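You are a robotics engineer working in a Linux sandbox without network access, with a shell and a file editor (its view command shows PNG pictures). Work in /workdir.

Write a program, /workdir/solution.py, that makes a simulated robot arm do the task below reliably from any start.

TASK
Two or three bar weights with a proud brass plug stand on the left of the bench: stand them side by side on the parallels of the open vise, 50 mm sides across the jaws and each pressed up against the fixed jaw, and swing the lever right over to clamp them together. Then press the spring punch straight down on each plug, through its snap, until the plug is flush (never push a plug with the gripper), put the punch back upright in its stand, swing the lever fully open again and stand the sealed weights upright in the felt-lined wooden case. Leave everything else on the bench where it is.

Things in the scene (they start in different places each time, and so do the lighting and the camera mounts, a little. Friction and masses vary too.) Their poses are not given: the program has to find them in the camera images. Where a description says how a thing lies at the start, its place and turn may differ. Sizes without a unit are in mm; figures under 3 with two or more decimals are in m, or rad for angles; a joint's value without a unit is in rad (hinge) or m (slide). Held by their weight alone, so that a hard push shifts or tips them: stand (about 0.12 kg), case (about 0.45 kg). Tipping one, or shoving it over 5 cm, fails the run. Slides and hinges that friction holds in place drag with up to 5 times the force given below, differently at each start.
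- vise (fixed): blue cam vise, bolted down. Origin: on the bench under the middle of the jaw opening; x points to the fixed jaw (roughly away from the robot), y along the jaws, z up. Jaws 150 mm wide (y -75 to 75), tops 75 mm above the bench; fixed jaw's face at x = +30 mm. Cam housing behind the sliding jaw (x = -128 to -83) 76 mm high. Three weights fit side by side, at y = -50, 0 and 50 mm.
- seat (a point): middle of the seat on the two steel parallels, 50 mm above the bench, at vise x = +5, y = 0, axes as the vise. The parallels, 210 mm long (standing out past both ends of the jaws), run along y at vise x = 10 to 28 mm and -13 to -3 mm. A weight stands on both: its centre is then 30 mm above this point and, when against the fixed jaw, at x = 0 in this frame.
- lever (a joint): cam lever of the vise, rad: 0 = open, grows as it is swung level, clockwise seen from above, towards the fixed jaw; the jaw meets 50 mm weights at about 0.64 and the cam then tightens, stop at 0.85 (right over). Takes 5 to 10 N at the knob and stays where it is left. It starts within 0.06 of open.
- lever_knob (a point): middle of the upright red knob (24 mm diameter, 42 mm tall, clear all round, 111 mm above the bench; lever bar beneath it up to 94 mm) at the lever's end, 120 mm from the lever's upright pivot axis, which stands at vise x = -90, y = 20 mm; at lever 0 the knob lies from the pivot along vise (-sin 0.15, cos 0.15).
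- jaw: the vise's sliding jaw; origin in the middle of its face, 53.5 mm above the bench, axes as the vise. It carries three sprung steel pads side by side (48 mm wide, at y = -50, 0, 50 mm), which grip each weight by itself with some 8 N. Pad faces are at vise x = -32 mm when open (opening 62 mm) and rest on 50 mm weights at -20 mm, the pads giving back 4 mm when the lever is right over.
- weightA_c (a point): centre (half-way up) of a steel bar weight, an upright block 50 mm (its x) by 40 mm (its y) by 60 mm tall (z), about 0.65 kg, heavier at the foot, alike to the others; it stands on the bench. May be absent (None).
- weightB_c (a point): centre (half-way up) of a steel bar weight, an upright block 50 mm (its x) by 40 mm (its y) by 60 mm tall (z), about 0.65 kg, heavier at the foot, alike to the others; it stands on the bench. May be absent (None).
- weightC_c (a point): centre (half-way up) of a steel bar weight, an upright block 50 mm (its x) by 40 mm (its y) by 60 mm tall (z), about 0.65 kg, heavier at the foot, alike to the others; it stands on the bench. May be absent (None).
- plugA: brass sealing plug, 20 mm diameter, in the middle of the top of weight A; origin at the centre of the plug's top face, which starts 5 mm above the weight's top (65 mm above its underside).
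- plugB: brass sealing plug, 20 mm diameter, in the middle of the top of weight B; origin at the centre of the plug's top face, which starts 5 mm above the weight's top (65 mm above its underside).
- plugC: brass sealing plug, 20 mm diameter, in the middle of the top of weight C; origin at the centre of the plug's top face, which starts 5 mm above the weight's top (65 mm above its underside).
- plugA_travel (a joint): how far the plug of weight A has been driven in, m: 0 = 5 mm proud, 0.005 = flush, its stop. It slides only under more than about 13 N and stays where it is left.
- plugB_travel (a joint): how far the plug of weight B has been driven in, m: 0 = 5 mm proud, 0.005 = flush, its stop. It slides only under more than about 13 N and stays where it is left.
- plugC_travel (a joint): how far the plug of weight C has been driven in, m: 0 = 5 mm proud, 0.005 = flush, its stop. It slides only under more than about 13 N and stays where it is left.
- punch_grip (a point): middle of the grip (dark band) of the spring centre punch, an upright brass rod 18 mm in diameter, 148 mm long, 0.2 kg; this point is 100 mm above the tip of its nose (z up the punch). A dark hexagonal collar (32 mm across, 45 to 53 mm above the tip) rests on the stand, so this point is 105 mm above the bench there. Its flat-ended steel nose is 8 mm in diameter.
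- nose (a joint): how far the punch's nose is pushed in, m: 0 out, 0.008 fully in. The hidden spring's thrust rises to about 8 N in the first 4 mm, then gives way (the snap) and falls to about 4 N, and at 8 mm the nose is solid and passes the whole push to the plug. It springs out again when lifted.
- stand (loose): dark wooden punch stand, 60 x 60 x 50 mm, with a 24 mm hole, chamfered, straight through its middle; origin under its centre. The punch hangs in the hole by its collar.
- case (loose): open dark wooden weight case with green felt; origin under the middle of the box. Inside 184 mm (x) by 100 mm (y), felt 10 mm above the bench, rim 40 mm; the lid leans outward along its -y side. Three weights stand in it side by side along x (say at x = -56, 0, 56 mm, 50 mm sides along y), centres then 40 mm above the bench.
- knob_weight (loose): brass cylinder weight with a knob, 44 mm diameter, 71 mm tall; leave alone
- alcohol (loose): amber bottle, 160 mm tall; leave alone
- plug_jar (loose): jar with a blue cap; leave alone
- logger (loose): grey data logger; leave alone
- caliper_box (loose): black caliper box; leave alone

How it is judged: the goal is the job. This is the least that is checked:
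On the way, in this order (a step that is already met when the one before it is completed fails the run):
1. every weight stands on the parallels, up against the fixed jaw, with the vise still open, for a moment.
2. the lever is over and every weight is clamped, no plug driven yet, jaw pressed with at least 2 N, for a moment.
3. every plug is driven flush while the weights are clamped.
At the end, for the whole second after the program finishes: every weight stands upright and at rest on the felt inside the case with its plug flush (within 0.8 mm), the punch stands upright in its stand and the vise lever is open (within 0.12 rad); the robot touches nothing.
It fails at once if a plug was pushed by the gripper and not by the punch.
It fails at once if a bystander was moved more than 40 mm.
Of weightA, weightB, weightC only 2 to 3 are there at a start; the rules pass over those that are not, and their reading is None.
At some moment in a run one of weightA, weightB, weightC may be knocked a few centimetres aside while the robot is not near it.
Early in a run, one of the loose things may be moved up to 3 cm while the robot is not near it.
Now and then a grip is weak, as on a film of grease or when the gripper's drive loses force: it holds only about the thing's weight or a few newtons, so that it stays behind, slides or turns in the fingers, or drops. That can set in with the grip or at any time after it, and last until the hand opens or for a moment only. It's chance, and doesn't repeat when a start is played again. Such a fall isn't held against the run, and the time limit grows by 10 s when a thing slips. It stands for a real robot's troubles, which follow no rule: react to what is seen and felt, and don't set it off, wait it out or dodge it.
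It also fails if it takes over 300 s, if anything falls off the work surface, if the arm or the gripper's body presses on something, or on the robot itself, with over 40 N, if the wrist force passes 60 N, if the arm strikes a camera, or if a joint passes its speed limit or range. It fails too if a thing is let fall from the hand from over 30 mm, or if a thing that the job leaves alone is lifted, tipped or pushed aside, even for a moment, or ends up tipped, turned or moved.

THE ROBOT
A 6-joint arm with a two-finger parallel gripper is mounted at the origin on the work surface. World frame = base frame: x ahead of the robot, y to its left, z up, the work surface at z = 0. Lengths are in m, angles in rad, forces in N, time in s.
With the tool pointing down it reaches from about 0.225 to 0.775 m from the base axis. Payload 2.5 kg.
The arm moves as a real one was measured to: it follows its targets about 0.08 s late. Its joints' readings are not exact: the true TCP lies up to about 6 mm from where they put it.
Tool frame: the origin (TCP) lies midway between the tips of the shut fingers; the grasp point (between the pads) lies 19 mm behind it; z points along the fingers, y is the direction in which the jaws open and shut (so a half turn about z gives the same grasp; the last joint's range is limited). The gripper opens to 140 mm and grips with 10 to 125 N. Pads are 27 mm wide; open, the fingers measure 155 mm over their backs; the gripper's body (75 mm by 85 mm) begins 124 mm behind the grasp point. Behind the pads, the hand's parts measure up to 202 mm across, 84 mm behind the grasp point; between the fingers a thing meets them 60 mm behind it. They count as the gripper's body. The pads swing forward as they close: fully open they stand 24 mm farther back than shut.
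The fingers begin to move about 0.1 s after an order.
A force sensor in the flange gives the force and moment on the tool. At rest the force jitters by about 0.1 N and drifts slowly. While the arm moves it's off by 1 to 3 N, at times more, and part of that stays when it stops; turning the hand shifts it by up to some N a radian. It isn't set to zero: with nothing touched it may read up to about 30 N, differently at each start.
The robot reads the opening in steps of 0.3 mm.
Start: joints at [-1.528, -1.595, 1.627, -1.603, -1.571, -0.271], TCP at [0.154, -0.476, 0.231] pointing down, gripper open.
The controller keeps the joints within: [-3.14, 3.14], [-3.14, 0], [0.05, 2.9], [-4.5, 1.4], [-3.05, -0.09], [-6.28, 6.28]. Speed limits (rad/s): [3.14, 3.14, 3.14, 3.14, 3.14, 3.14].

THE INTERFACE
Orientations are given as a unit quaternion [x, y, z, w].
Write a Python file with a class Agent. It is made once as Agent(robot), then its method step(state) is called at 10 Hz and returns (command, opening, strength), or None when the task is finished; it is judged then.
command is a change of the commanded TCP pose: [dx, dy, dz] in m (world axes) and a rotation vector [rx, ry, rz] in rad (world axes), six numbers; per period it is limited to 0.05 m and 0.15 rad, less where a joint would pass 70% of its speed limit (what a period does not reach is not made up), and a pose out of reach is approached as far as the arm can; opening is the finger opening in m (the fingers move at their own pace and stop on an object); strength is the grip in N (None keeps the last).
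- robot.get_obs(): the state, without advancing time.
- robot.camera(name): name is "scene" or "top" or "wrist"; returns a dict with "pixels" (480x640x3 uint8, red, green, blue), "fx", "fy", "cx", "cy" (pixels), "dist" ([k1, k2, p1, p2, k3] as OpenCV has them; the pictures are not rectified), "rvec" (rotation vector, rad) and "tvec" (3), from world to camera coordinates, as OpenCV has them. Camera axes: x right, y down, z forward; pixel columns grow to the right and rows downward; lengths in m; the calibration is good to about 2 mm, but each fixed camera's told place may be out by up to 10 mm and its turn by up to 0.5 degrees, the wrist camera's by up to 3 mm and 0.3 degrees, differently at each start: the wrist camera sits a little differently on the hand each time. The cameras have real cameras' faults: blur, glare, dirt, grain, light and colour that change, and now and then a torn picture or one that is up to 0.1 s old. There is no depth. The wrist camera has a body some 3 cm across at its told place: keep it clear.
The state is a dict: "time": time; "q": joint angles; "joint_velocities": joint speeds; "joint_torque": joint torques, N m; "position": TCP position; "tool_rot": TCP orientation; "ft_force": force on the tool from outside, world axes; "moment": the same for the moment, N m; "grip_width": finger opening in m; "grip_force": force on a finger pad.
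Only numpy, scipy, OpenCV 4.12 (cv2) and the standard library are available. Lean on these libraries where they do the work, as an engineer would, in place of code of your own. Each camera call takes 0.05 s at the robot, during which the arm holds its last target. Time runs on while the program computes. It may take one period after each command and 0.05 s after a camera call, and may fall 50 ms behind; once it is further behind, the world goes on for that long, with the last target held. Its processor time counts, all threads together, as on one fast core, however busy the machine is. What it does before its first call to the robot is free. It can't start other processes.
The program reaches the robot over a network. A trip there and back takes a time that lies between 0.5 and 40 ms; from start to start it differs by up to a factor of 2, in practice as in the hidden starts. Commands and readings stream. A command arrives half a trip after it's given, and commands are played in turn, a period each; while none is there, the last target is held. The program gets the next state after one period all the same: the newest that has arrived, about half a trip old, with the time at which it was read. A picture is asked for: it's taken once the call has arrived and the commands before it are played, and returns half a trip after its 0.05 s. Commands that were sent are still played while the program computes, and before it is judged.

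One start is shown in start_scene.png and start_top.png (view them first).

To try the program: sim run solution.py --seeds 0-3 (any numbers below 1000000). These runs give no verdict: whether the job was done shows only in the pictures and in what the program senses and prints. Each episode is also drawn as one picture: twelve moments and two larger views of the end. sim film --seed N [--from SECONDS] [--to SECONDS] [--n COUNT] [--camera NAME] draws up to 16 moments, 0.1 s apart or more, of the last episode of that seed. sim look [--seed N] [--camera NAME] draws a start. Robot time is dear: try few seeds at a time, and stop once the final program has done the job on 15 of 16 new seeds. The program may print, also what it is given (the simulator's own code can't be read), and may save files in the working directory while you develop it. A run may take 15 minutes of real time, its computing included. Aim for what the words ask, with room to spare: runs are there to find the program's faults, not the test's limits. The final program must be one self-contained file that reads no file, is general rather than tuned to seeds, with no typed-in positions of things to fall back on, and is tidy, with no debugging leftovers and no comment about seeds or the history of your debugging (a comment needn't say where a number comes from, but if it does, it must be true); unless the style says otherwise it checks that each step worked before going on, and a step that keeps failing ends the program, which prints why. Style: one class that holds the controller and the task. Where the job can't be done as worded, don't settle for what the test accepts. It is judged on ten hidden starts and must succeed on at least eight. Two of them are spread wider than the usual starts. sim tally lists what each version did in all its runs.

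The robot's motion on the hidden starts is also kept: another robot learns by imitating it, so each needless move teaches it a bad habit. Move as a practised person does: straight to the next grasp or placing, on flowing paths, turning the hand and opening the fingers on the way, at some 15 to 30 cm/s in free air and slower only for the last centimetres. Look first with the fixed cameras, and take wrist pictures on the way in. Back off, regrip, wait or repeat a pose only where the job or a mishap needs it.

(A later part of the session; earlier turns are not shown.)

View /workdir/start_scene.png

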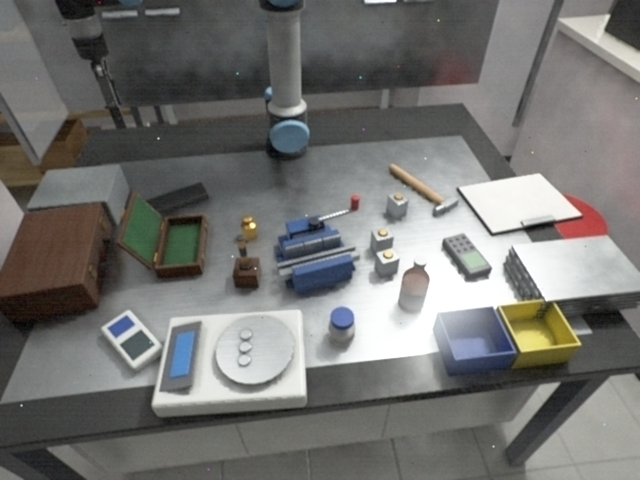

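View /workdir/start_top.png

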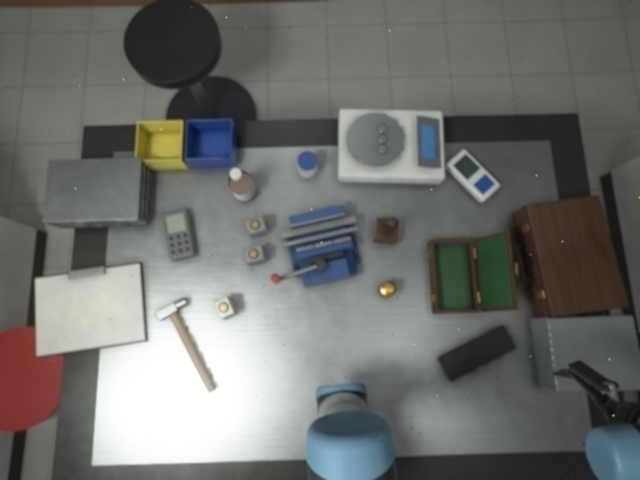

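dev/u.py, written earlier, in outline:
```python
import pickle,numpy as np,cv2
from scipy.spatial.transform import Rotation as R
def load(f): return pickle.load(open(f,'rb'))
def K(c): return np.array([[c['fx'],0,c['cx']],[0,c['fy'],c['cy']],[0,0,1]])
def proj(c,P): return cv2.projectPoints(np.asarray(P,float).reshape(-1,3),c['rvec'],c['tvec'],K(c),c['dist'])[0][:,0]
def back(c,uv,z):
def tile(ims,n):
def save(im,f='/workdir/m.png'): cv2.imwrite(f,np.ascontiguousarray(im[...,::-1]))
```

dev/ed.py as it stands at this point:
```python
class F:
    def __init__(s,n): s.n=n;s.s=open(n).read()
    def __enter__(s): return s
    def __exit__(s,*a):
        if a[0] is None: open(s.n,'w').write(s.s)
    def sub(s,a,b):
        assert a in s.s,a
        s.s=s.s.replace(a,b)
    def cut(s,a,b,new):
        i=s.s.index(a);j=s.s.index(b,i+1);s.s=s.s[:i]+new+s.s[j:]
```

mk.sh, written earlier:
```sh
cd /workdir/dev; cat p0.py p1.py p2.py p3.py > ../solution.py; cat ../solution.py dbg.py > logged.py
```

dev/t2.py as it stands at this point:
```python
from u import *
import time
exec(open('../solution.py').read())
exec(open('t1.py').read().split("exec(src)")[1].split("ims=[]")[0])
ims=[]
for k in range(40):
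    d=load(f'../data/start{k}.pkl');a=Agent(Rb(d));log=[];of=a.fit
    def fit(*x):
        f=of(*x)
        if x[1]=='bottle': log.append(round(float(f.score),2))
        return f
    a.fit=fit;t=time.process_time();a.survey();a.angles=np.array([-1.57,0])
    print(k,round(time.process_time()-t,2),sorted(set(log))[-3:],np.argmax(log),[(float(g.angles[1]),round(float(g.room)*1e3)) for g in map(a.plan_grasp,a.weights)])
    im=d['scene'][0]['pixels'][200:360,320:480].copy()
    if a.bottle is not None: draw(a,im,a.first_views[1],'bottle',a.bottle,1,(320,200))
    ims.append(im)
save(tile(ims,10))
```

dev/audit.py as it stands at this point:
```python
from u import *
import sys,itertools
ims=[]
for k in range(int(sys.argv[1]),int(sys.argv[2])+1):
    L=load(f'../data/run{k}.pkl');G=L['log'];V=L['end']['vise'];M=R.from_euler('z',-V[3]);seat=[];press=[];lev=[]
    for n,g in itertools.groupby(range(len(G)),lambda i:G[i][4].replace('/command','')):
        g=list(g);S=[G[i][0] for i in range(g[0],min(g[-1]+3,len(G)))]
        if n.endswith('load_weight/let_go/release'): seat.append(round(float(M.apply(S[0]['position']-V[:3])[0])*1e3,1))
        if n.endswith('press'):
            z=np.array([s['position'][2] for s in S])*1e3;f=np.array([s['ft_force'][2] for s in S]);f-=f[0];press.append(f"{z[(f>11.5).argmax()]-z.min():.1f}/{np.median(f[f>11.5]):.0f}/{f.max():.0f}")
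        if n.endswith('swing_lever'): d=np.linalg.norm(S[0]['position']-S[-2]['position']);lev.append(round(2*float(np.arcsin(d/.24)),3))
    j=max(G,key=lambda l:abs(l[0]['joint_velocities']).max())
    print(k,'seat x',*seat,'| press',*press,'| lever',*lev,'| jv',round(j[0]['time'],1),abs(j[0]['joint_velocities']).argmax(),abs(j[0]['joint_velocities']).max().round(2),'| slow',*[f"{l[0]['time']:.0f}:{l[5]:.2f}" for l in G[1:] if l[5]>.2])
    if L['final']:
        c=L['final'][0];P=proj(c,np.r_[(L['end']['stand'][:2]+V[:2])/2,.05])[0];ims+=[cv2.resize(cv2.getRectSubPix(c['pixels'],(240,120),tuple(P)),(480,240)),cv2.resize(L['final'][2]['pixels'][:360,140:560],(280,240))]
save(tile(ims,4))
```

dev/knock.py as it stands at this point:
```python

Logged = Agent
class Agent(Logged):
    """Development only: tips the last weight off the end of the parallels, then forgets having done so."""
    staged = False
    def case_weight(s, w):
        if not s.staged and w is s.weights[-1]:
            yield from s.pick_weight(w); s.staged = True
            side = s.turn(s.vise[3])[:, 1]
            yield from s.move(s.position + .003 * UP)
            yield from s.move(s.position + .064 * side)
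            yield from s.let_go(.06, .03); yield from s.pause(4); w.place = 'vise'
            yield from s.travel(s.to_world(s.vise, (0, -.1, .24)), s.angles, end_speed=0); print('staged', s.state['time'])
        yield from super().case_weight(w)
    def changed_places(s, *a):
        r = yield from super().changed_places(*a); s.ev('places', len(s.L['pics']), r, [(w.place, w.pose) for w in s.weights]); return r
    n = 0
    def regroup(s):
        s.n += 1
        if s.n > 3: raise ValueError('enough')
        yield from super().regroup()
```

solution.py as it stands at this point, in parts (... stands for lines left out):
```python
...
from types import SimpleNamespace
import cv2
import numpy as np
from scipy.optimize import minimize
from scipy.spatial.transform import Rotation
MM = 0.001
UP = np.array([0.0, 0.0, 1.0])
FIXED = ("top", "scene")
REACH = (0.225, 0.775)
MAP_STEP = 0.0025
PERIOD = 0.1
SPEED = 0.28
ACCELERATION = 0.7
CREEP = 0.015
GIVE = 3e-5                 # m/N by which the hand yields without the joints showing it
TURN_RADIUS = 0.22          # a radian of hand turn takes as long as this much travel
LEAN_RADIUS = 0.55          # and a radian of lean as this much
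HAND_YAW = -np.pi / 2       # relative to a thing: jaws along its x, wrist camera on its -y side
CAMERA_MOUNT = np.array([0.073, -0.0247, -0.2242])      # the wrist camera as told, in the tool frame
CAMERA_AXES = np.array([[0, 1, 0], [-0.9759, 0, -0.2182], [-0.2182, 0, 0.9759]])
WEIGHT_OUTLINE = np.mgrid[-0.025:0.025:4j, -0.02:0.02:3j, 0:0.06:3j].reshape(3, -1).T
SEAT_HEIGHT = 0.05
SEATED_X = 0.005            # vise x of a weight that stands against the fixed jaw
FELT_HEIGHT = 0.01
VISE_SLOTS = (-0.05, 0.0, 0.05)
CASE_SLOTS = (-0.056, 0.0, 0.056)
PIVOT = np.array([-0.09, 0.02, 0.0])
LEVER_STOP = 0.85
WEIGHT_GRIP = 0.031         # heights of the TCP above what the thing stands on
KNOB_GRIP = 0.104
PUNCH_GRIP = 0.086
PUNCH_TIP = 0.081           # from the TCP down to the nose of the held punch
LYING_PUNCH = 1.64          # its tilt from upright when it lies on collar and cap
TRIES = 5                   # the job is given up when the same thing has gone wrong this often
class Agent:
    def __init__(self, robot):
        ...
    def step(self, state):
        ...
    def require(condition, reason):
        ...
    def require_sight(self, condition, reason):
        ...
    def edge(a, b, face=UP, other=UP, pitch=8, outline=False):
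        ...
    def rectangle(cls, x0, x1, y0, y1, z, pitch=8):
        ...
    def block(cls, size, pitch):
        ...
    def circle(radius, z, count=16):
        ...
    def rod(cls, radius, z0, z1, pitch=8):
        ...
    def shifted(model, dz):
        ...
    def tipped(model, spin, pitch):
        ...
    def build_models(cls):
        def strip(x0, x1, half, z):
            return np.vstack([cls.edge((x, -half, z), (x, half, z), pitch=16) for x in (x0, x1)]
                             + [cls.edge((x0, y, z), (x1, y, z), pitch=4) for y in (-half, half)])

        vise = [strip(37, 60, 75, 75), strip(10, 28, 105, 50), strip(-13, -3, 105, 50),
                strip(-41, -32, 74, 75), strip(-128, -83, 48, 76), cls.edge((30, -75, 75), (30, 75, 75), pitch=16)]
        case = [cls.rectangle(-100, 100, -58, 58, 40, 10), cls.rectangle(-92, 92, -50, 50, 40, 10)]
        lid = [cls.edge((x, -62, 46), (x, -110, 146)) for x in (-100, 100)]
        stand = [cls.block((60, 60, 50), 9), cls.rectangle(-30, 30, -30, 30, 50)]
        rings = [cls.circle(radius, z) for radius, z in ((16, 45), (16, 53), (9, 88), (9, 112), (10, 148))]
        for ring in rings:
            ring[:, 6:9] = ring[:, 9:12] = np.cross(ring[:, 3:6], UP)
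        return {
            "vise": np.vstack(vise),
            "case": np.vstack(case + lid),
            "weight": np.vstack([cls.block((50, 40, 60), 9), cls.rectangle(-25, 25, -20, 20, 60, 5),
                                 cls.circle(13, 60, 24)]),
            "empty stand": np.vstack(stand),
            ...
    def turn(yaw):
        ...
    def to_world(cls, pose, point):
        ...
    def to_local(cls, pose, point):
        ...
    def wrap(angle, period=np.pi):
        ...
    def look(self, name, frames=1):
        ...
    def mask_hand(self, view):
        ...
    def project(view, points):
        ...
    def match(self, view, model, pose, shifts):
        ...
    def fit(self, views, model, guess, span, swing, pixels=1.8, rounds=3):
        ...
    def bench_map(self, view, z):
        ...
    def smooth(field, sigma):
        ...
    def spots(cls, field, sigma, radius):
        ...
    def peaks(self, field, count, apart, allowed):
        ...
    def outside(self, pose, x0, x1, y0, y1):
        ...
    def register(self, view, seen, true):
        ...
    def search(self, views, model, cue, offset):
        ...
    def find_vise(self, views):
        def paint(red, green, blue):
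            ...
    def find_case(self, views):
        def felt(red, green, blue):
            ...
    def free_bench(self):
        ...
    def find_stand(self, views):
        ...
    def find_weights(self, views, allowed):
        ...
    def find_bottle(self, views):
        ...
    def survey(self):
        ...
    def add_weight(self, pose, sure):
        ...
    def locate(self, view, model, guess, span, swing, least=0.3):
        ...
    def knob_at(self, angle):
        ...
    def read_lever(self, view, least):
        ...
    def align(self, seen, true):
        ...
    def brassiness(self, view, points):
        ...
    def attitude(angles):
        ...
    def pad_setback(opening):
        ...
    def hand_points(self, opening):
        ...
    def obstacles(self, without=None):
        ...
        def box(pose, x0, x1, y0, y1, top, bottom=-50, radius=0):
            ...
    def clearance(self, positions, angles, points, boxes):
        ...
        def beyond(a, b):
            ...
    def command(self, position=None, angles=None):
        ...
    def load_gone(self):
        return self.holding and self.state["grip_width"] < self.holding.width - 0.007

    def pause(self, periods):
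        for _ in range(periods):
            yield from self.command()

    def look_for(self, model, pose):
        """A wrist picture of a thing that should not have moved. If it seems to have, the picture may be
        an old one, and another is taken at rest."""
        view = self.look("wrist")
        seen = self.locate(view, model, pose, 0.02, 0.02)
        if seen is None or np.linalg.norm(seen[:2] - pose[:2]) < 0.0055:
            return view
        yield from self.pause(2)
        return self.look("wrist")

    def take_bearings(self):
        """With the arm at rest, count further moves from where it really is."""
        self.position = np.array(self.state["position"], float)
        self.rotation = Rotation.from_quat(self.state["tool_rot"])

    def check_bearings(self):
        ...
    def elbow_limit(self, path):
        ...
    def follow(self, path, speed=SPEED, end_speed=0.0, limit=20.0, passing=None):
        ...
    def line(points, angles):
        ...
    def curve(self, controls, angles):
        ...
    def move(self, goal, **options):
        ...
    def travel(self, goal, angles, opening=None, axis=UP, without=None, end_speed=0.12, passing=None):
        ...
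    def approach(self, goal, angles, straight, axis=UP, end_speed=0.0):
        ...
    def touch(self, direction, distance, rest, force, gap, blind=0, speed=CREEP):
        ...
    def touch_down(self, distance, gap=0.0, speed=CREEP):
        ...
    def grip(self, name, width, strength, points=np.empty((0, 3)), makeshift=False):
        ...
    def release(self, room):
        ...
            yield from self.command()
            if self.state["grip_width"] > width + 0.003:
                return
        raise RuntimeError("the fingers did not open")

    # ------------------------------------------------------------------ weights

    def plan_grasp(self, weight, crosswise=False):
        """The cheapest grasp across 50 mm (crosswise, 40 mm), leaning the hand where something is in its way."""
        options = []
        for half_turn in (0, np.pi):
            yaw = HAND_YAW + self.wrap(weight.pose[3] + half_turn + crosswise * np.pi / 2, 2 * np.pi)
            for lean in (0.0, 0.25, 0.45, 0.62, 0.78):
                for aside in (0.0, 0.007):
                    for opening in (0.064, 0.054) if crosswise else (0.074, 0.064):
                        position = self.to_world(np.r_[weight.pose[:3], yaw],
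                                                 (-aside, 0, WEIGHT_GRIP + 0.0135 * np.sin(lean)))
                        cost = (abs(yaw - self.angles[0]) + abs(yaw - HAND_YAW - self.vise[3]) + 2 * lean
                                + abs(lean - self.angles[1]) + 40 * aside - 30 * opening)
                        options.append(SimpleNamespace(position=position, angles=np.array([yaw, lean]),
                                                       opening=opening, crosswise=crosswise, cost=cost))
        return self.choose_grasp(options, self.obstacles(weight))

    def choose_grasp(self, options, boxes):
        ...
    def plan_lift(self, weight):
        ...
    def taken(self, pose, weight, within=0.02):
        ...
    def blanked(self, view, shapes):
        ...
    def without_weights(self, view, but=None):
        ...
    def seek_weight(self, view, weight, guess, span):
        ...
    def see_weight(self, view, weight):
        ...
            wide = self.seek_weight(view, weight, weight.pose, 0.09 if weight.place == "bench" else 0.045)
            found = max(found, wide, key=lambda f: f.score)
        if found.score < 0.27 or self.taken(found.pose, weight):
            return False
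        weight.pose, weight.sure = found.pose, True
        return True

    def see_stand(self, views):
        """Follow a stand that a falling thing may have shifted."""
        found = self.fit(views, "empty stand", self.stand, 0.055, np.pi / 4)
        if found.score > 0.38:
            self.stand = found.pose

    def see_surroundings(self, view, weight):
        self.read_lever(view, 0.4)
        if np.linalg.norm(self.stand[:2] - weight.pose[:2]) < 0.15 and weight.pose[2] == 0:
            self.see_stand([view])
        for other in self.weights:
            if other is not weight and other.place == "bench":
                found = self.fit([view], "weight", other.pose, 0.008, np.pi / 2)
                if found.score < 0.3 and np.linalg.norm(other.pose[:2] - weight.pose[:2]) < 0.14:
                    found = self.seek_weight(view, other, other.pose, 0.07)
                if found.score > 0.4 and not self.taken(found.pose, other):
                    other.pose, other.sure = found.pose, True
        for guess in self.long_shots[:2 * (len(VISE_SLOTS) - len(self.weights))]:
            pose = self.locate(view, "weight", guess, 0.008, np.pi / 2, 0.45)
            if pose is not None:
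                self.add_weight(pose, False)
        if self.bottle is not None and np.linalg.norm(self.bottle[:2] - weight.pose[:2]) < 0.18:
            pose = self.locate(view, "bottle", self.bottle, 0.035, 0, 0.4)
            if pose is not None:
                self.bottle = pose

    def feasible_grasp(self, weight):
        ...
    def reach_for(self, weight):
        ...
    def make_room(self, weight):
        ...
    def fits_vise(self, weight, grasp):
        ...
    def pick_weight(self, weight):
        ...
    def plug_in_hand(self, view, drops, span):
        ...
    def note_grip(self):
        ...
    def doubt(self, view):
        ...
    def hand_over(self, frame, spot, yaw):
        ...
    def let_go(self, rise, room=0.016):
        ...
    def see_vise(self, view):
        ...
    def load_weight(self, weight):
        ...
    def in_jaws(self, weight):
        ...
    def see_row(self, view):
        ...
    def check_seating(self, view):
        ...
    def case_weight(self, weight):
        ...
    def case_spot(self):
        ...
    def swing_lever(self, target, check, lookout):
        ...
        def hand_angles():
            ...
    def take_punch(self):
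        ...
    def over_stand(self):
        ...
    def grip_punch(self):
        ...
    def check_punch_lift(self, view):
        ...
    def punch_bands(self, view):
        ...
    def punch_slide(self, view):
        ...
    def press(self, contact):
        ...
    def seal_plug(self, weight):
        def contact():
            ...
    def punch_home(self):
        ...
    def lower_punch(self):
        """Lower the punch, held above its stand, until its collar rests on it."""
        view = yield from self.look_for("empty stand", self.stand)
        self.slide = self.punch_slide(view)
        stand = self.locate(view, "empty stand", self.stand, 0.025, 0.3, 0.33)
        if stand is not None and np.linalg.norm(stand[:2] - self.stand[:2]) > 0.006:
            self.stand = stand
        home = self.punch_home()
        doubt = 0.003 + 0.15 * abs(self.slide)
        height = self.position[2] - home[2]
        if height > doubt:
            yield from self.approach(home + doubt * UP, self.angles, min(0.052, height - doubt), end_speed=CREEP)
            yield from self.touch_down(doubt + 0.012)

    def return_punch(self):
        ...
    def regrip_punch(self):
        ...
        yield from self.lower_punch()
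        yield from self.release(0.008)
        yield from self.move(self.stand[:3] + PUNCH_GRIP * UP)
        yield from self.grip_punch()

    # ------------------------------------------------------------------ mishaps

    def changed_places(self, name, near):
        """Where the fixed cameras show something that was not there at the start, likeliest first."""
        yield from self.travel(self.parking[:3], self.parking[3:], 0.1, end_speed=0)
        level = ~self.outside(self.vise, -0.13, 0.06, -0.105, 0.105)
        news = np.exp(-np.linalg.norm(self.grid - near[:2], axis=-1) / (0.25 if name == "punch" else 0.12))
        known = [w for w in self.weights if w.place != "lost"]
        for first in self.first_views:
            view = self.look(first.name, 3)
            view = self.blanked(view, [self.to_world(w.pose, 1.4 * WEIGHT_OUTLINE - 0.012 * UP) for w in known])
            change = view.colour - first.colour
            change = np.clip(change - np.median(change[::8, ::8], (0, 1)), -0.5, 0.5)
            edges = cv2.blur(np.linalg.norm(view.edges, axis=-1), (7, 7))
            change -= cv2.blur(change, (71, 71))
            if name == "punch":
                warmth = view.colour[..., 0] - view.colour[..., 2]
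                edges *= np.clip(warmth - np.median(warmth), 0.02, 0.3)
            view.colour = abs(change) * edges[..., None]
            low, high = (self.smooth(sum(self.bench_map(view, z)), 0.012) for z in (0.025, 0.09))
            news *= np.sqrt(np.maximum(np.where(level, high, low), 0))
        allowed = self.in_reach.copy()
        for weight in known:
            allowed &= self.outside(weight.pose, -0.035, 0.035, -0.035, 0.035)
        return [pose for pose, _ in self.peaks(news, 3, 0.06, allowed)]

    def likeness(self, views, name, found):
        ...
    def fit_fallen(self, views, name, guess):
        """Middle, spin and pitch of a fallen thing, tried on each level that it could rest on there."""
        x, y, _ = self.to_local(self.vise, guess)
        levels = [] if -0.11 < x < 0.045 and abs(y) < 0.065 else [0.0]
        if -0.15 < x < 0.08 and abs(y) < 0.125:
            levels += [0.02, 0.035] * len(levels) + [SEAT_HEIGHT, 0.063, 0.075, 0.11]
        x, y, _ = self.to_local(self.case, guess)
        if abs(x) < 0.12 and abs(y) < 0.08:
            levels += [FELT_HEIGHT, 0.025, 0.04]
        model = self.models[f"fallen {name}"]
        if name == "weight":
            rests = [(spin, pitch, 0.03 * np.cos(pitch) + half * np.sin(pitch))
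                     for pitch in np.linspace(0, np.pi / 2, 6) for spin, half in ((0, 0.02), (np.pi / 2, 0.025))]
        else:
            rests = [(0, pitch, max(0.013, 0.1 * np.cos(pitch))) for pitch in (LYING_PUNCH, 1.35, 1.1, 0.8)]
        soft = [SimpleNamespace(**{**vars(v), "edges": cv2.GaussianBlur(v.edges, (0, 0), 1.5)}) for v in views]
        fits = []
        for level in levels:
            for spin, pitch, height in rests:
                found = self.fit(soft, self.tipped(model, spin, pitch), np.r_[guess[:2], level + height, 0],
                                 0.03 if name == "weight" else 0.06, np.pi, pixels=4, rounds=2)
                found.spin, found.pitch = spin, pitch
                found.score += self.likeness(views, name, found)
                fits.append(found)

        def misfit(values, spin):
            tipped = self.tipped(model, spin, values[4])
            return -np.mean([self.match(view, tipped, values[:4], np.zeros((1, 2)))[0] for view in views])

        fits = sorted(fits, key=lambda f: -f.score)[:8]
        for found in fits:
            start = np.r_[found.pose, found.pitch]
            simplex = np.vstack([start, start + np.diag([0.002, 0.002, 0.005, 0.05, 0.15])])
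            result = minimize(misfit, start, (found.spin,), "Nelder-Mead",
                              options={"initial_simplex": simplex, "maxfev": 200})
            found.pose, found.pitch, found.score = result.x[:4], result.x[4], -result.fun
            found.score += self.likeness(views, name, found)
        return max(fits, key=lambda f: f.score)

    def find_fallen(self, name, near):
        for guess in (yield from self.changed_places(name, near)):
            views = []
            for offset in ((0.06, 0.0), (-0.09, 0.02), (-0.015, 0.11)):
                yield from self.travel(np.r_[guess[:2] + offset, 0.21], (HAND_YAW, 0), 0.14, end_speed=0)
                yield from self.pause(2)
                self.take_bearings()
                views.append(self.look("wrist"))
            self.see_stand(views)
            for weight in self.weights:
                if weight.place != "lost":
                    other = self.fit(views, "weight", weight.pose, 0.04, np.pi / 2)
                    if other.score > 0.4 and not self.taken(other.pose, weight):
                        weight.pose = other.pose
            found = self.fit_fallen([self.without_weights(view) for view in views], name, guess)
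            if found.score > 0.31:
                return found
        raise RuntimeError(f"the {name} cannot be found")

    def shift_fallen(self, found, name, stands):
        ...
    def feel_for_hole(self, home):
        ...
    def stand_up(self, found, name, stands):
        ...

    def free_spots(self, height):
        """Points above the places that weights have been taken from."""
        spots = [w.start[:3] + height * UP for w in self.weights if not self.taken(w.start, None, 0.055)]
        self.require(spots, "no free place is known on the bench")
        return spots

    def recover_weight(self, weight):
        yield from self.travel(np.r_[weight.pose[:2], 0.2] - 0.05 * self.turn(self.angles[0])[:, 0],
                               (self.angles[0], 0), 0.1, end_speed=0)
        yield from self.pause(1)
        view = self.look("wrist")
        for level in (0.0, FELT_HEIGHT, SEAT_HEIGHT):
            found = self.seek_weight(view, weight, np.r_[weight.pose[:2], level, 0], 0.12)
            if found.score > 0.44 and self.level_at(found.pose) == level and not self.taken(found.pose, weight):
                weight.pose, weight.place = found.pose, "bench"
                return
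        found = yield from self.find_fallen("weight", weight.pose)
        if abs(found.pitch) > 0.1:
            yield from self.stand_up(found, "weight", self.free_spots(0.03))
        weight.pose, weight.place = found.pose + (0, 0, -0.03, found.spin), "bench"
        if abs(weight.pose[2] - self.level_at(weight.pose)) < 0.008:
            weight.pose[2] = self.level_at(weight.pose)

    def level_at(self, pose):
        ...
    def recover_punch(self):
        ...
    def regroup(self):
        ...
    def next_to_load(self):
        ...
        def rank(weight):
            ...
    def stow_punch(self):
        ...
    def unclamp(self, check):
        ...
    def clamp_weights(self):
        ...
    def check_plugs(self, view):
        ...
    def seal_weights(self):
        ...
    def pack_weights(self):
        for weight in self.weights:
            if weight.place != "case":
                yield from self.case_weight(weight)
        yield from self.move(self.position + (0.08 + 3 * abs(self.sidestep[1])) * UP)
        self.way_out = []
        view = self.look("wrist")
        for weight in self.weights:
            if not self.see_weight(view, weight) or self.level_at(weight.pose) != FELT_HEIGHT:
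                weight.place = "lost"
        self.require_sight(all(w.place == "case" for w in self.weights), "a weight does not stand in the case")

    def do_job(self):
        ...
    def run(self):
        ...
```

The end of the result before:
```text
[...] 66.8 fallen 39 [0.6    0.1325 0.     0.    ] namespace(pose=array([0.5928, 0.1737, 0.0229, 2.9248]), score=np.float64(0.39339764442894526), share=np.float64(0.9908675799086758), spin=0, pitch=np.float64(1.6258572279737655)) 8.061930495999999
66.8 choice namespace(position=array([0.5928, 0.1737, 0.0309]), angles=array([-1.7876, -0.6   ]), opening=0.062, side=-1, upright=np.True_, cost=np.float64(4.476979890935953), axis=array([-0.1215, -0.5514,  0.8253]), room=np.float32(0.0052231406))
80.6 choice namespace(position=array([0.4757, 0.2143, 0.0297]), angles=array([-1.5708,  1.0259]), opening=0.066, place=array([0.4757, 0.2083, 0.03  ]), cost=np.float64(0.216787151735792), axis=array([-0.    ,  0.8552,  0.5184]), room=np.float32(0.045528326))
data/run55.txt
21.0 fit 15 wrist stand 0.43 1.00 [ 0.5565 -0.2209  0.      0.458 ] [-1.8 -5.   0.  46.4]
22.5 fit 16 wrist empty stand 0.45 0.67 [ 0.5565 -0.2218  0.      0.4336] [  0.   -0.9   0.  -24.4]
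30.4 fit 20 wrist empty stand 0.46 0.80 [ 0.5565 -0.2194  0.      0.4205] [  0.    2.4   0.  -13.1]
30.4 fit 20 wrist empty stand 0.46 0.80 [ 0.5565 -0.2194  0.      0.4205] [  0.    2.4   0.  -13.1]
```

```bash
cd /workdir && sim film --seed 210 --from 67 --to 112 --n 16 --camera wrist; awk '$1>84 && $1<100' data/run57.txt | grep -E "weight|plug"| cut -c1-150;  awk '$1>150' data/run57.txt | grep -E "weight|plug"| cut -c1-150; awk '$1>84' data/run56.txt | grep -E "weight|plug"| cut -c1-150; cd dev; cat > t.py <<'E'
from u import *
exec(open('../solution.py').read())
class Rb:
    def camera(s,n): return s.c
L=load('../data/run55.pkl');r=Rb();a=Agent(r);ims=[]
p=np.array([.5565,-.2218,0,.4336])
for j in (16,17,20):
    t,n,c,st,me=L['pics'][j];r.c=c;a.state=st;a.mount_error=me;a.holding=SimpleNamespace(name='punch');v=a.look('wrist')
    d=a.turn(p[3])[:2,1]
    print(j,[(y,round(float(a.fit([v],'empty stand',p+np.r_[d*y*1e-3,0,0],.0004,.0,pixels=.7).score),2)) for y in range(-6,16,2)])
    im=c['pixels'].copy()
    for q in a.project(v,a.to_world(p,a.models['empty stand'][:,:3])): im[int(round(q[1])),int(round(q[0]))]=(0,255,0)
    ims.append(cv2.resize(im[130:330,240:440],None,fx=3,fy=3,interpolation=cv2.INTER_NEAREST))
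save(tile(ims,3))
E
python3 t.py
```

View /workdir/m.png

View /workdir/pics/part_9_210.png

```text
picture: /workdir/pics/part_9_210.png
88.3 fit 45 wrist weight 0.41 1.00 [0.4119 0.1797 0.     3.1525] [ 3.   4.7  0.  42.3]
89.6 fit 46 wrist plug 0.19 0.66 [0.4009 0.173  0.0002 0.    ] [-11.1  -6.8   0.    0. ]
95.1 fit 47 wrist weight 0.15 1.00 [0.4125 0.1823 0.     3.1575] [0.6 2.6 0.  5. ]
96.5 fit 48 wrist weight 0.17 1.00 [0.4623 0.1183 0.     1.6221] [  -0.8    0.     0.  1622.1]
96.5 fit 48 wrist weight 0.18 1.00 [ 0.4628  0.1191  0.01   -1.3428] [    0.8    -0.6     0.  -1342.8]
96.5 fit 48 wrist weight 0.18 1.00 [ 0.4591  0.1242  0.05   -1.267 ] [    0.2    -0.5     0.  -1267. ]
157.0 fit 72 wrist weight 0.59 1.00 [0.4021 0.2853 0.     3.2247] [11.2  3.6  0.  31.8]
158.4 fit 73 wrist plug 0.81 0.81 [0.4025 0.2847 0.0003 0.    ] [ 0.4 -0.7  0.   0. ]
161.5 fit 74 wrist weight 0.72 1.00 [ 0.4253 -0.356   0.01    1.703 ] [  0.5  -1.2   0.  -10.4]
161.5 fit 74 wrist weight 0.69 1.00 [ 0.4844 -0.3489  0.01    1.6963] [ 0.  -1.3  0.   5.2]
161.5 fit 74 wrist plug 0.79 0.84 [ 0.5376 -0.3358  0.1114  0.    ] [-0.9 -0.1  0.   0. ]
161.5 fit 74 wrist plug 0.49 0.88 [ 0.5404 -0.3344  0.1014  0.    ] [1.9 1.3 0.  0. ]
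161.5 fit 74 wrist plug 0.35 1.00 [ 0.543  -0.3306  0.0914  0.    ] [4.5 5.  0.  0. ]
163.8 fit 75 wrist weight 0.69 1.00 [ 0.4245 -0.3554  0.01    1.7079] [-0.8  0.6  0.   4.9]
163.8 fit 75 wrist weight 0.77 1.00 [ 0.4841 -0.3483  0.01    1.6963] [-0.3  0.6  0.   0. ]
163.8 fit 75 wrist weight 0.68 1.00 [ 0.5404 -0.3424  0.01    1.701 ] [-0.8 -0.2  0.   9.9]
90.2 fit 40 wrist weight 0.42 1.00 [0.4786 0.2139 0.     3.1733] [ 2.9  5.6  0.  31.7]
90.2 fit 40 wrist weight 0.16 1.00 [0.4975 0.138  0.     2.1523] [   0.3    0.2    0.  -989.3]
90.2 fit 40 wrist weight 0.16 1.00 [ 0.4975  0.1379  0.     -0.9873] [  -1.3   -3.2    0.  -336.7]
91.5 fit 41 wrist plug 0.31 0.78 [0.4882 0.2063 0.0003 0.    ] [ 9.5 -7.6  0.   0. ]
94.8 fit 42 wrist weight 0.81 1.00 [ 0.3902 -0.327   0.01    1.5229] [-1.8 -0.7  0.  20.9]
94.8 fit 42 wrist plug 0.16 0.78 [ 0.4534 -0.3267  0.1161  0.    ] [5.9 2.3 0.  0. ]
98.5 fit 43 wrist weight 0.82 1.00 [ 0.3897 -0.3267  0.01    1.5229] [-0.5  0.3  0.   0. ]
98.5 fit 43 wrist weight 0.47 1.00 [ 0.4487 -0.3306  0.01    1.5263] [-1.3  0.6  0.  19.8]
98.5 fit 43 wrist weight 0.20 0.88 [ 0.44   -0.3682  0.01    3.064 ] [  -0.5   -0.8    0.  1557.5]
16 [(-6, 0.28), (-4, 0.31), (-2, 0.41), (0, 0.45), (2, 0.44), (4, 0.41), (6, 0.34), (8, 0.35), (10, 0.39), (12, 0.36), (14, 0.26)]
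17 [(-6, 0.33), (-4, 0.33), (-2, 0.34), (0, 0.46), (2, 0.46), (4, 0.44), (6, 0.4), (8, 0.4), (10, 0.44), (12, 0.44), (14, 0.3)]
20 [(-6, 0.33), (-4, 0.33), (-2, 0.41), (0, 0.45), (2, 0.45), (4, 0.45), (6, 0.43), (8, 0.43), (10, 0.47), (12, 0.46), (14, 0.39)]
```

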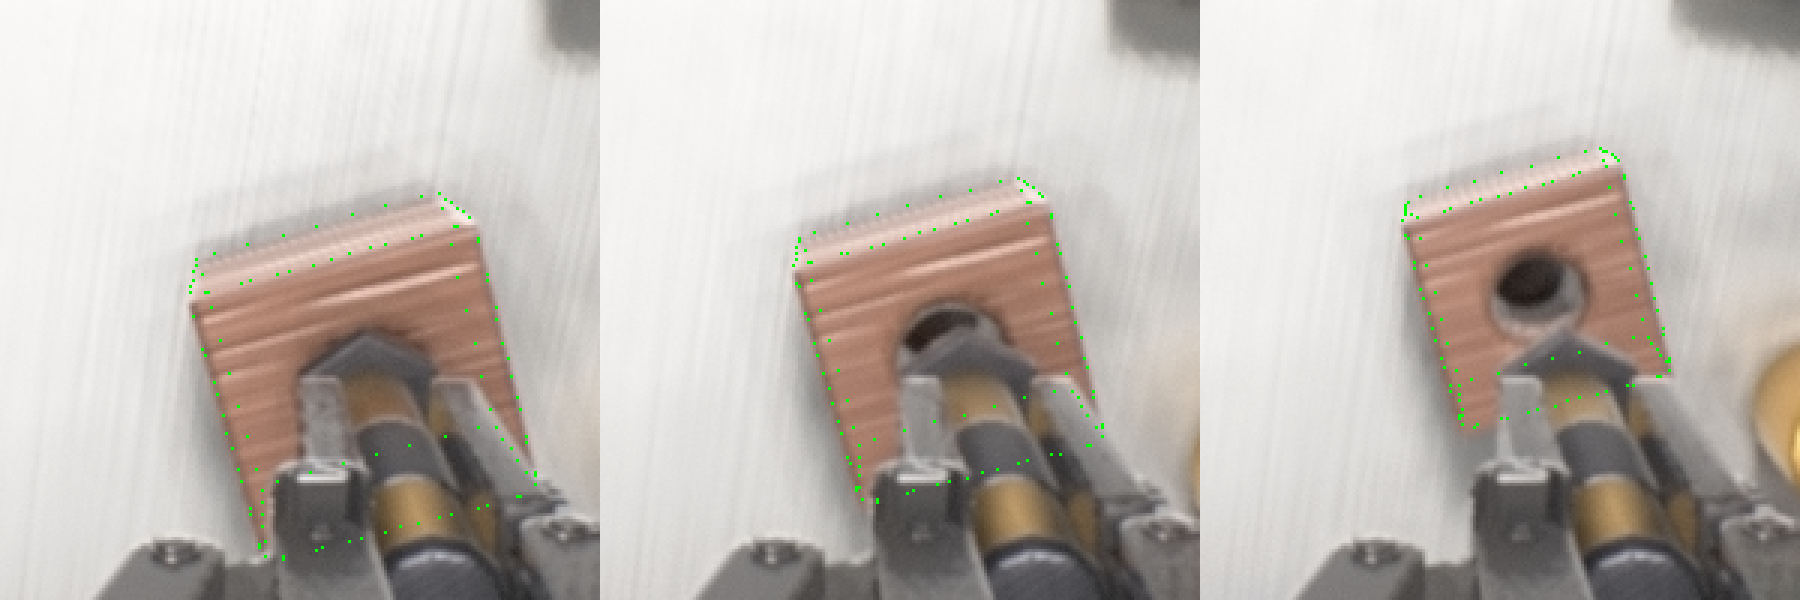

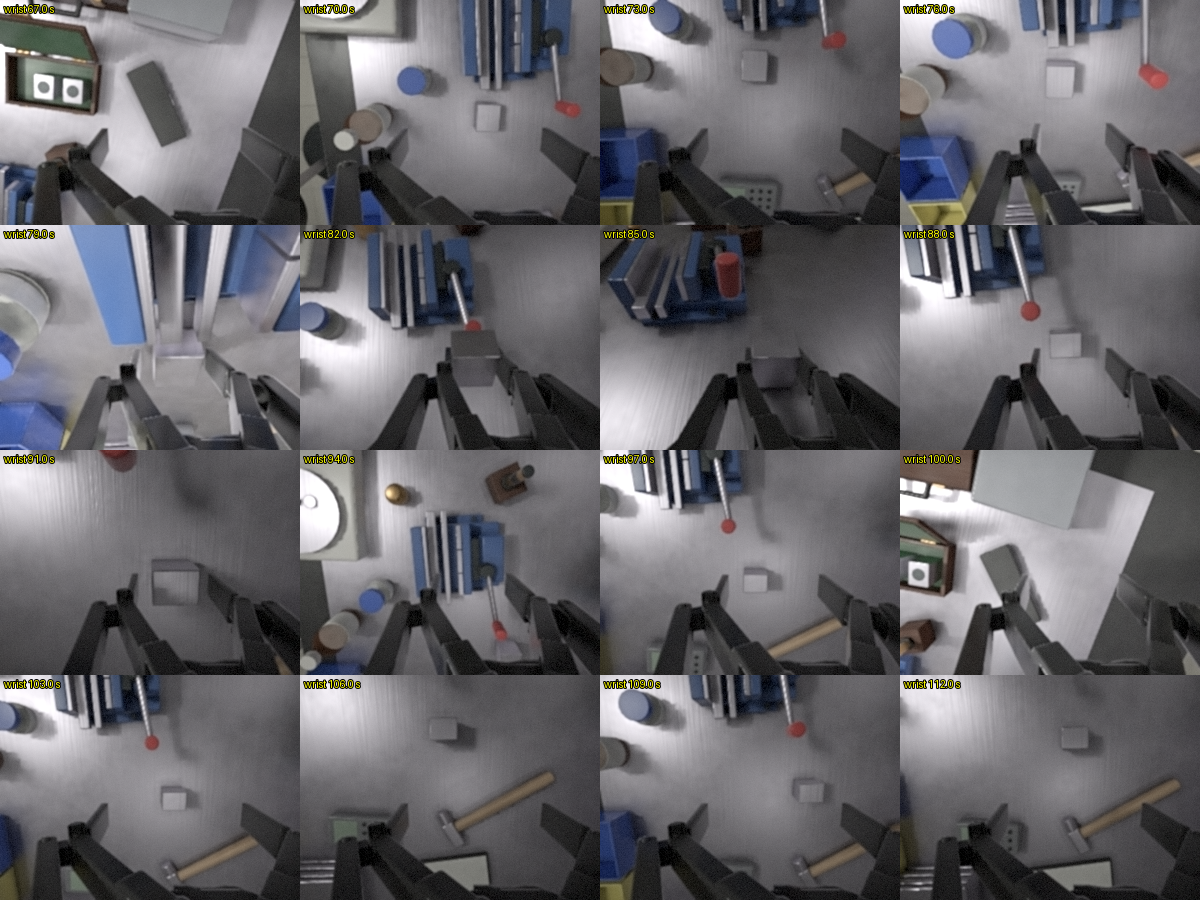

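```bash
cd /workdir/dev && cat > e.py <<'E'
from ed import F
old=open('v_prev.py').read()
def part(a,b): i=old.index(a); return old[i:old.index(b,i+1)]
with F('p2.py') as f: f.cut('    def look_for(','    def take_bearings','')
with F('p1.py') as f: f.sub('"empty stand": np.vstack(stand),','"empty stand": np.vstack(stand + [cls.circle(15, 50, 24)]),')
with F('p3.py') as f:
    a,b='    def plan_grasp(','    def changed_places('
    f.cut(a,b,part(a,b))
    f.cut('''        stand = self.locate(view, "empty stand", self.stand, 0.025''','''        home =''','''        self.see_stand([view])
''')
    f.cut('''        """Follow a stand that''','''            self.stand = found.pose''','''        """Follow a stand that a falling thing has shifted. Its grain can pass for an edge, so a new
        place has to fit clearly better than the known one."""
        known = self.fit(views, "empty stand", self.stand, 0.004, 0.05)
        if known.score > 0.42:
            return
        found = self.fit(views, "empty stand", self.stand, 0.055, np.pi / 4)
        if found.score > max(0.36, known.score + 0.12):
''')
    f.sub('0.03 if name == "weight" else 0.06','0.04 if name == "weight" else 0.06')
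    f.sub('''    def recover_weight(self, weight):''','''    def find_plug_end(self, found):
        """Look at both ends of a lying weight, and turn found so that its top is the end with the plug."""
        ring = self.tipped(self.shifted(self.models["plug"], -30), 0, np.pi / 2)
        angles = (HAND_YAW + self.wrap(found.pose[3] + np.pi / 2), 0)
        ends = []
        for pose in (found.pose, found.pose + (0, 0, 0, np.pi)):
            viewpoint = self.to_world(pose, (0, 0.18, 0)) - self.attitude(angles).apply(CAMERA_MOUNT)
            view = yield from self.look_from(viewpoint, angles)
            ends.append((self.fit([view], ring, pose, 0.006, 0).score, pose[3]))
        if max(ends) != ends[0]:
            found.pose[3], found.pitch = ends[1][1], np.pi - found.pitch

    def recover_weight(self, weight):''')
    f.sub('''        if abs(found.pitch) > 0.1:''','''        if found.pitch > 1.3:
            yield from self.find_plug_end(found)
        if abs(found.pitch) > 0.1:''')
    f.cut('''                yield from self.travel(np.r_[guess[:2] + offset''','''            self.see_stand(views)''','''                views.append((yield from self.look_from(guess[:2] + offset, (HAND_YAW, 0))))
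''')
    f.sub('''    def find_fallen(''','''    def look_from(self, place, angles):
        """A wrist picture taken at rest, high above a place."""
        yield from self.travel(np.r_[place[:2], 0.21], angles, 0.14, end_speed=0)
        yield from self.pause(2)
        self.take_bearings()
        return self.look("wrist")

    def find_fallen(''')
E
python3 e.py && sh mk.sh; cat > t.py <<'E'
from u import *
import os
exec(open('../solution.py').read())
class Rb:
    def camera(s,n): return s.c
r=Rb();a=Agent(r)
def V(L,j,h):
    t,n,c,st,me=L['pics'][j];r.c=c;a.state=st;a.mount_error=me;a.holding=h;return a.look('wrist')
for k in range(24,58):
  try: L=load(f'../data/run{k}.pkl')
  except Exception: continue
  o=[];done=set()
  for e in L['ev']:
    w=e.split()
    if w[1]!='fit' or int(w[2])>=len(L['pics']) or L['pics'][int(w[2])] is None: continue
    j=int(w[2]);p=np.array(e[e.index('[')+1:e.index(']')].split(),float)
    if w[4]=='empty' and .7<float(w[7])<.9 and j not in done:
      done.add(j);v=V(L,j,SimpleNamespace(name='punch'));g=a.fit([v],'empty stand',p,.055,np.pi/4)
      off=max(a.fit([v],'empty stand',g.pose+np.r_[.013*a.turn(p[3]+t*np.pi/2)[:,0],0],.004,.05).score for t in range(4))
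      o+=['stand',f'{g.score:.2f} off13 {off:.2f}',((g.pose-p)[:2]*1e3).round(1),'r',max(range(11,19),key=lambda R_:a.fit([v],a.circle(R_,50,24),g.pose,.001,0).score)]
    if w[4]=='weight' and j==len(L['pics'])-1 and float(w[5])>.3: o+=[f"plug {a.fit([V(L,j,None)],'plug',p,.002,0).score:.2f}"]
  print(k,*o)
E
python3 t.py
```

```text
24 plug 0.80 plug 0.77 plug 0.70
25 plug 0.82 plug 0.79 plug 0.80
26 plug 0.85 plug 0.84
27 plug 0.81 plug 0.82
28 plug 0.72 plug 0.70
29 plug 0.83 plug 0.82
30 plug 0.73 plug 0.55 plug 0.80
31 plug 0.80 plug 0.78 plug 0.76
32 stand 0.58 off13 0.39 [ 0.  -0.3] r 15 stand 0.58 off13 0.35 [-0.2  0.2] r 13 plug 0.83 plug 0.85
33
34
35 stand 0.49 off13 0.28 [-0.2 -0.2] r 11 plug 0.79 plug 0.81 plug 0.78
36
37 stand 0.55 off13 0.40 [ 0.  -0.5] r 18 stand 0.46 off13 0.30 [-0.2  0. ] r 11 plug 0.79 plug 0.81 plug 0.79
38 stand 0.55 off13 0.35 [-0.2  0. ] r 11 plug 0.81 plug 0.81 plug 0.82
39 stand 0.63 off13 0.45 [0. 0.] r 11 plug 0.79 plug 0.80 plug 0.75
40 stand 0.46 off13 0.36 [-0.2 -0.4] r 11 plug 0.82 plug 0.71 plug 0.63
41
42 stand 0.52 off13 0.33 [0.2 0.4] r 13 plug 0.82 plug 0.83
43 stand 0.55 off13 0.35 [-0.2  0. ] r 11 plug 0.82 plug 0.84 plug 0.82
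45
46 stand 0.55 off13 0.33 [0.2 0.2] r 12 plug 0.81 plug 0.81 plug 0.80
47 stand 0.63 off13 0.42 [0. 0.] r 13 plug 0.71 plug 0.76 plug 0.73
48 stand 0.57 off13 0.38 [-0.2  0.2] r 11 plug 0.80 plug 0.82 plug 0.80
49 stand 0.49 off13 0.29 [0. 0.] r 13 stand 0.48 off13 0.29 [0. 0.] r 11 plug 0.83 plug 0.79
50 stand 0.58 off13 0.44 [0.  0.4] r 11 plug 0.78 plug 0.74 plug 0.74
51 stand 0.51 off13 0.42 [ 0.  -0.2] r 11 plug 0.80 plug 0.81 plug 0.81
52
53 stand 0.51 off13 0.43 [0.  0.2] r 11 plug 0.80 plug 0.81 plug 0.81
55 stand 0.47 off13 0.36 [0. 0.] r 13 plug 0.67 plug 0.68
56 stand 0.61 off13 0.50 [0.2 0.4] r 11 plug 0.80 plug 0.10
57 stand 0.51 off13 0.42 [0.  0.2] r 11 plug 0.80 plug 0.81 plug 0.81
```

```bash
cd /workdir/dev && cat > e.py <<'E'
from ed import F
with F('p1.py') as f: f.sub('cls.circle(15, 50, 24)','cls.circle(12.5, 50, 24)')
with F('p3.py') as f:
    f.sub('def see_stand(self, views):','def see_stand(self, views, span=0.055, swing=np.pi / 4):')
    f.sub('''        if known.score > 0.42:
            return
        found = self.fit(views, "empty stand", self.stand, 0.055, np.pi / 4)''','''        found = self.fit(views, "empty stand", self.stand, span, swing)''')
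    f.sub('known.score + 0.12','known.score + 0.1')
    f.sub('''        self.see_stand([view])
        home''','''        self.see_stand([view], 0.025, 0.3)
        home''')
    f.sub('''        self.require_sight(all(w.place == "case" for w in self.weights), "a weight does not stand in the case")
''','''        self.require(all(w.place == "case" for w in self.weights), "a weight does not stand in the case")
        self.require_sight(all(self.fit([view], "plug", w.pose, 0.002, 0).score > 0.25 for w in self.weights),
                           "a weight in the case shows no plug on top")
''')
with F('knock.py') as f:
    f.sub("yield from s.pick_weight(w); s.staged = True","s.staged = True; yield from s.pick_weight(w)")
E
python3 e.py && sh mk.sh; python3 t.py | grep stand | cut -c1-48; awk 'length>120' ../solution.py; cd ..; sim run dev/knocking.py --seeds 210,212,214; for f in $(ls -t data/run*.txt|head -3); do echo $f; grep -E "stand|places|fallen|choice|wrist  " $f | cut -c1-200; tail -3 $f; done
```

```text
32 stand 0.55 off13 0.40 [ 0.  -0.3] r 15 stand 
35 stand 0.52 off13 0.31 [0.  0.2] r 11 plug 0.7
37 stand 0.56 off13 0.41 [ 0.  -0.2] r 18 stand 
38 stand 0.58 off13 0.34 [-0.2  0.2] r 11 plug 0
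39 stand 0.67 off13 0.47 [-0.2  0.2] r 11 plug 0
40 stand 0.50 off13 0.37 [-0.2  0. ] r 11 plug 0
42 stand 0.55 off13 0.36 [0.2 0.4] r 13 plug 0.8
43 stand 0.54 off13 0.39 [-0.2  0. ] r 11 plug 0
46 stand 0.56 off13 0.30 [ 0.  -0.4] r 11 plug 0
47 stand 0.67 off13 0.41 [0.  0.2] r 13 plug 0.7
48 stand 0.61 off13 0.31 [-0.2  0.2] r 11 plug 0
49 stand 0.49 off13 0.31 [0. 0.] r 13 stand 0.48
50 stand 0.62 off13 0.45 [0.  0.2] r 11 plug 0.7
51 stand 0.54 off13 0.42 [0.2 0. ] r 11 plug 0.8
53 stand 0.54 off13 0.43 [0.  0.2] r 11 plug 0.8
55 stand 0.46 off13 0.38 [ 0.6 -1.5] r 12 plug 0
56 stand 0.63 off13 0.45 [0.  0.2] r 11 plug 0.8
57 stand 0.53 off13 0.42 [-0.2  0. ] r 11 plug 0
seed 210: ran (100.03 s, 3.62 s of it while the program computed)
  peaks (forces smoothed over 0.04 s; joint_speed as a share of its limit): {'wrist_N': 27.39, 'joint_speed': 0.54}
  printed:
    run file 60
    61.4 s: a weight is not where it was
    Done: 3 weights sealed and in the case.
seed 212: ran (63.28 s, 0.48 s of it while the program computed)
  peaks (forces smoothed over 0.04 s; joint_speed as a share of its limit): {'wrist_N': 25.08, 'joint_speed': 0.52}
  printed:
    run file 59
    staged 53.1667
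    56.2 s: the fingers did not close on the weight
    58.6 s: the fingers did not close on the weight
    60.8 s: the fingers did not close on the weight
    61.7 s: a weight is not where it was
    Traceback (most recent call last):
      File "/workdir/dev/knocking.py", line 1564, in step
        try: o = super().step(st)
                 ~~~~~~~~~~~~^^^^
      File "/workdir/dev/knocking.py", line 72, in step
        return next(self.script, None)
      File "/workdir/dev/knocking.py", line 1510, in run
        yield from self.regroup()
      File "/workdir/dev/knocking.py", line 1594, in regroup
        if s.n > 3: raise ValueError('enough')
                    ^^^^^^^^^^^^^^^^^^^^^^^^^^
    ValueError: enough
seed 214: ran (92.29 s, 2.89 s of it while the program computed)
  peaks (forces smoothed over 0.04 s; joint_speed as a share of its limit): {'wrist_N': 26.28, 'joint_speed': 0.43}
  printed:
    run file 58
    staged 50.2833
    51.3 s: a weight is not where it was
    83.3 s: the weight slipped out of the fingers
    Done: 2 weights sealed and in the case.
seed 210 drawn, picture: /workdir/pics/film_136_210.png
seed 212 drawn, picture: /workdir/pics/film_136_212.png
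seed 214 drawn, picture: /workdir/pics/film_136_214.png
3 run
data/run58.txt
21.0 fit 15 wrist stand 0.43 1.00 [ 0.5565 -0.221   0.      0.4406] [-1.4 -6.4  0.  29. ]
30.3 fit 20 wrist empty stand 0.46 0.77 [ 0.5571 -0.2208  0.      0.4266] [  0.6   0.2   0.  -14. ]
30.3 fit 20 wrist empty stand 0.46 0.77 [ 0.5571 -0.2208  0.      0.4266] [  0.6   0.2   0.  -14. ]
55.6 places 36 [array([0.575 , 0.1475, 0.    , 0.    ]), array([0.5525, 0.205 , 0.    , 0.    ]), array([0.515, 0.145, 0.   , 0.   ])] [('case', array([ 0.3722, -0.3801,  0.01  ,  1.5773])), ('lost', 
62.0 fallen 38 [0.575  0.1475 0.     0.    ] namespace(pose=array([0.5511, 0.1646, 0.0187, 0.1804]), score=np.float64(0.40284175319150867), share=np.float64(1.0), spin=0, pitch=np.float64(1.4948649307
66.2 fit 39 wrist  0.67 1.00 [0.5521 0.1656 0.0187 0.1804] [1. 1. 0. 0.]
68.3 fit 40 wrist  0.37 1.00 [0.5595 0.1675 0.0187 3.322 ] [8.4 2.9 0.  0. ]
68.3 choice namespace(position=array([0.5511, 0.1646, 0.0187]), angles=array([-1.3904,  0.8   ]), opening=0.07400000000000001, side=1, upright=np.True_, cost=np.float64(-0.2767822875600645), axis=arra
73.7 choice namespace(position=array([0.5377, 0.2684, 0.0298]), angles=array([-1.3904, -0.6949]), opening=0.066, place=array([0.5381, 0.2664, 0.03  ]), cost=np.float64(0.0), axis=array([ 0.1149, -0.62
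90.8 fit 46 wrist weight 0.59 1.00 [ 0.4304 -0.3804  0.01    1.5431] [  0.    0.2   0.  -29.7]
90.8 fit 46 wrist plug 0.69 1.00 [ 0.3718 -0.3801  0.01    1.6073] [-0.2  0.5  0.   0. ]
90.8 fit 46 wrist plug 0.68 1.00 [ 0.4303 -0.3799  0.01    1.5431] [-0.2  0.5  0.   0. ]
data/run60.txt
28.8 fit 19 wrist stand 0.50 1.00 [ 0.435  -0.1725  0.      0.427 ] [ -2.4  -2.2   0.  -23.2]
40.1 fit 25 wrist empty stand 0.55 0.76 [ 0.4346 -0.1719  0.      0.4316] [-0.4  0.6  0.   4.7]
40.1 fit 25 wrist empty stand 0.55 0.76 [ 0.4346 -0.1719  0.      0.4316] [-0.4  0.6  0.   4.7]
65.6 places 42 [array([0.575, 0.125, 0.   , 0.   ]), array([0.5575, 0.1825, 0.    , 0.    ]), array([0.555, 0.01 , 0.   , 0.   ])] [('case', array([ 0.4249, -0.354 ,  0.01  ,  1.7102])), ('case', arra
71.9 fallen 44 [0.575 0.125 0.    0.   ] namespace(pose=array([ 0.5766,  0.1576,  0.0189, -3.1751]), score=np.float64(0.43044506364349616), share=np.float64(0.9908675799086758), spin=0, pitch=np.float
77.0 fit 45 wrist  0.30 1.00 [ 0.5824  0.153   0.0189 -3.1751] [ 5.9 -4.6  0.   0. ]
79.1 fit 46 wrist  0.67 1.00 [ 0.5772  0.1583  0.0189 -0.0335] [0.6 0.6 0.  0. ]
79.1 choice namespace(position=array([0.5766, 0.1576, 0.0189]), angles=array([-1.6043,  0.8   ]), opening=0.07400000000000001, side=1, upright=np.True_, cost=np.float64(-0.5124624025216175), axis=arra
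84.5 choice namespace(position=array([0.6792, 0.2145, 0.0299]), angles=array([-1.6043, -0.7304]), opening=0.066, place=array([0.6791, 0.2125, 0.03  ]), cost=np.float64(0.0), axis=array([-0.0223, -0.66
98.5 fit 50 wrist plug 0.80 1.00 [ 0.4248 -0.3549  0.01    1.7053] [ 0.  -0.2  0.   0. ]
98.5 fit 50 wrist plug 0.81 1.00 [ 0.4848 -0.3484  0.01    1.6871] [ 0.  -0.3  0.   0. ]
98.5 fit 50 wrist plug 0.80 1.00 [ 0.5398 -0.3425  0.01    1.6982] [-0.3  0.2  0.   0. ]
data/run59.txt
24.1 fit 15 wrist stand 0.54 1.00 [ 0.4318 -0.1807  0.      0.1152] [-1.  -3.4  0.  63.8]
33.5 fit 20 wrist empty stand 0.64 0.74 [ 0.432  -0.1802  0.      0.1152] [0.2 0.6 0.  0. ]
33.5 fit 20 wrist empty stand 0.64 0.74 [ 0.432  -0.1802  0.      0.1152] [0.2 0.6 0.  0. ]
61.1 grasp [-1.4451  0.    ] 0.074 room 0.0102 cost -2.0
61.7 fit 32 wrist weight 0.26 0.84 [0.5962 0.1039 0.05   0.0924] [  0.9   0.3   0.  -33.3]
61.7 fit 32 wrist weight 0.20 0.70 [ 0.5921  0.134   0.05   -1.2797] [    1.1     0.      0.  -1405.4]
```

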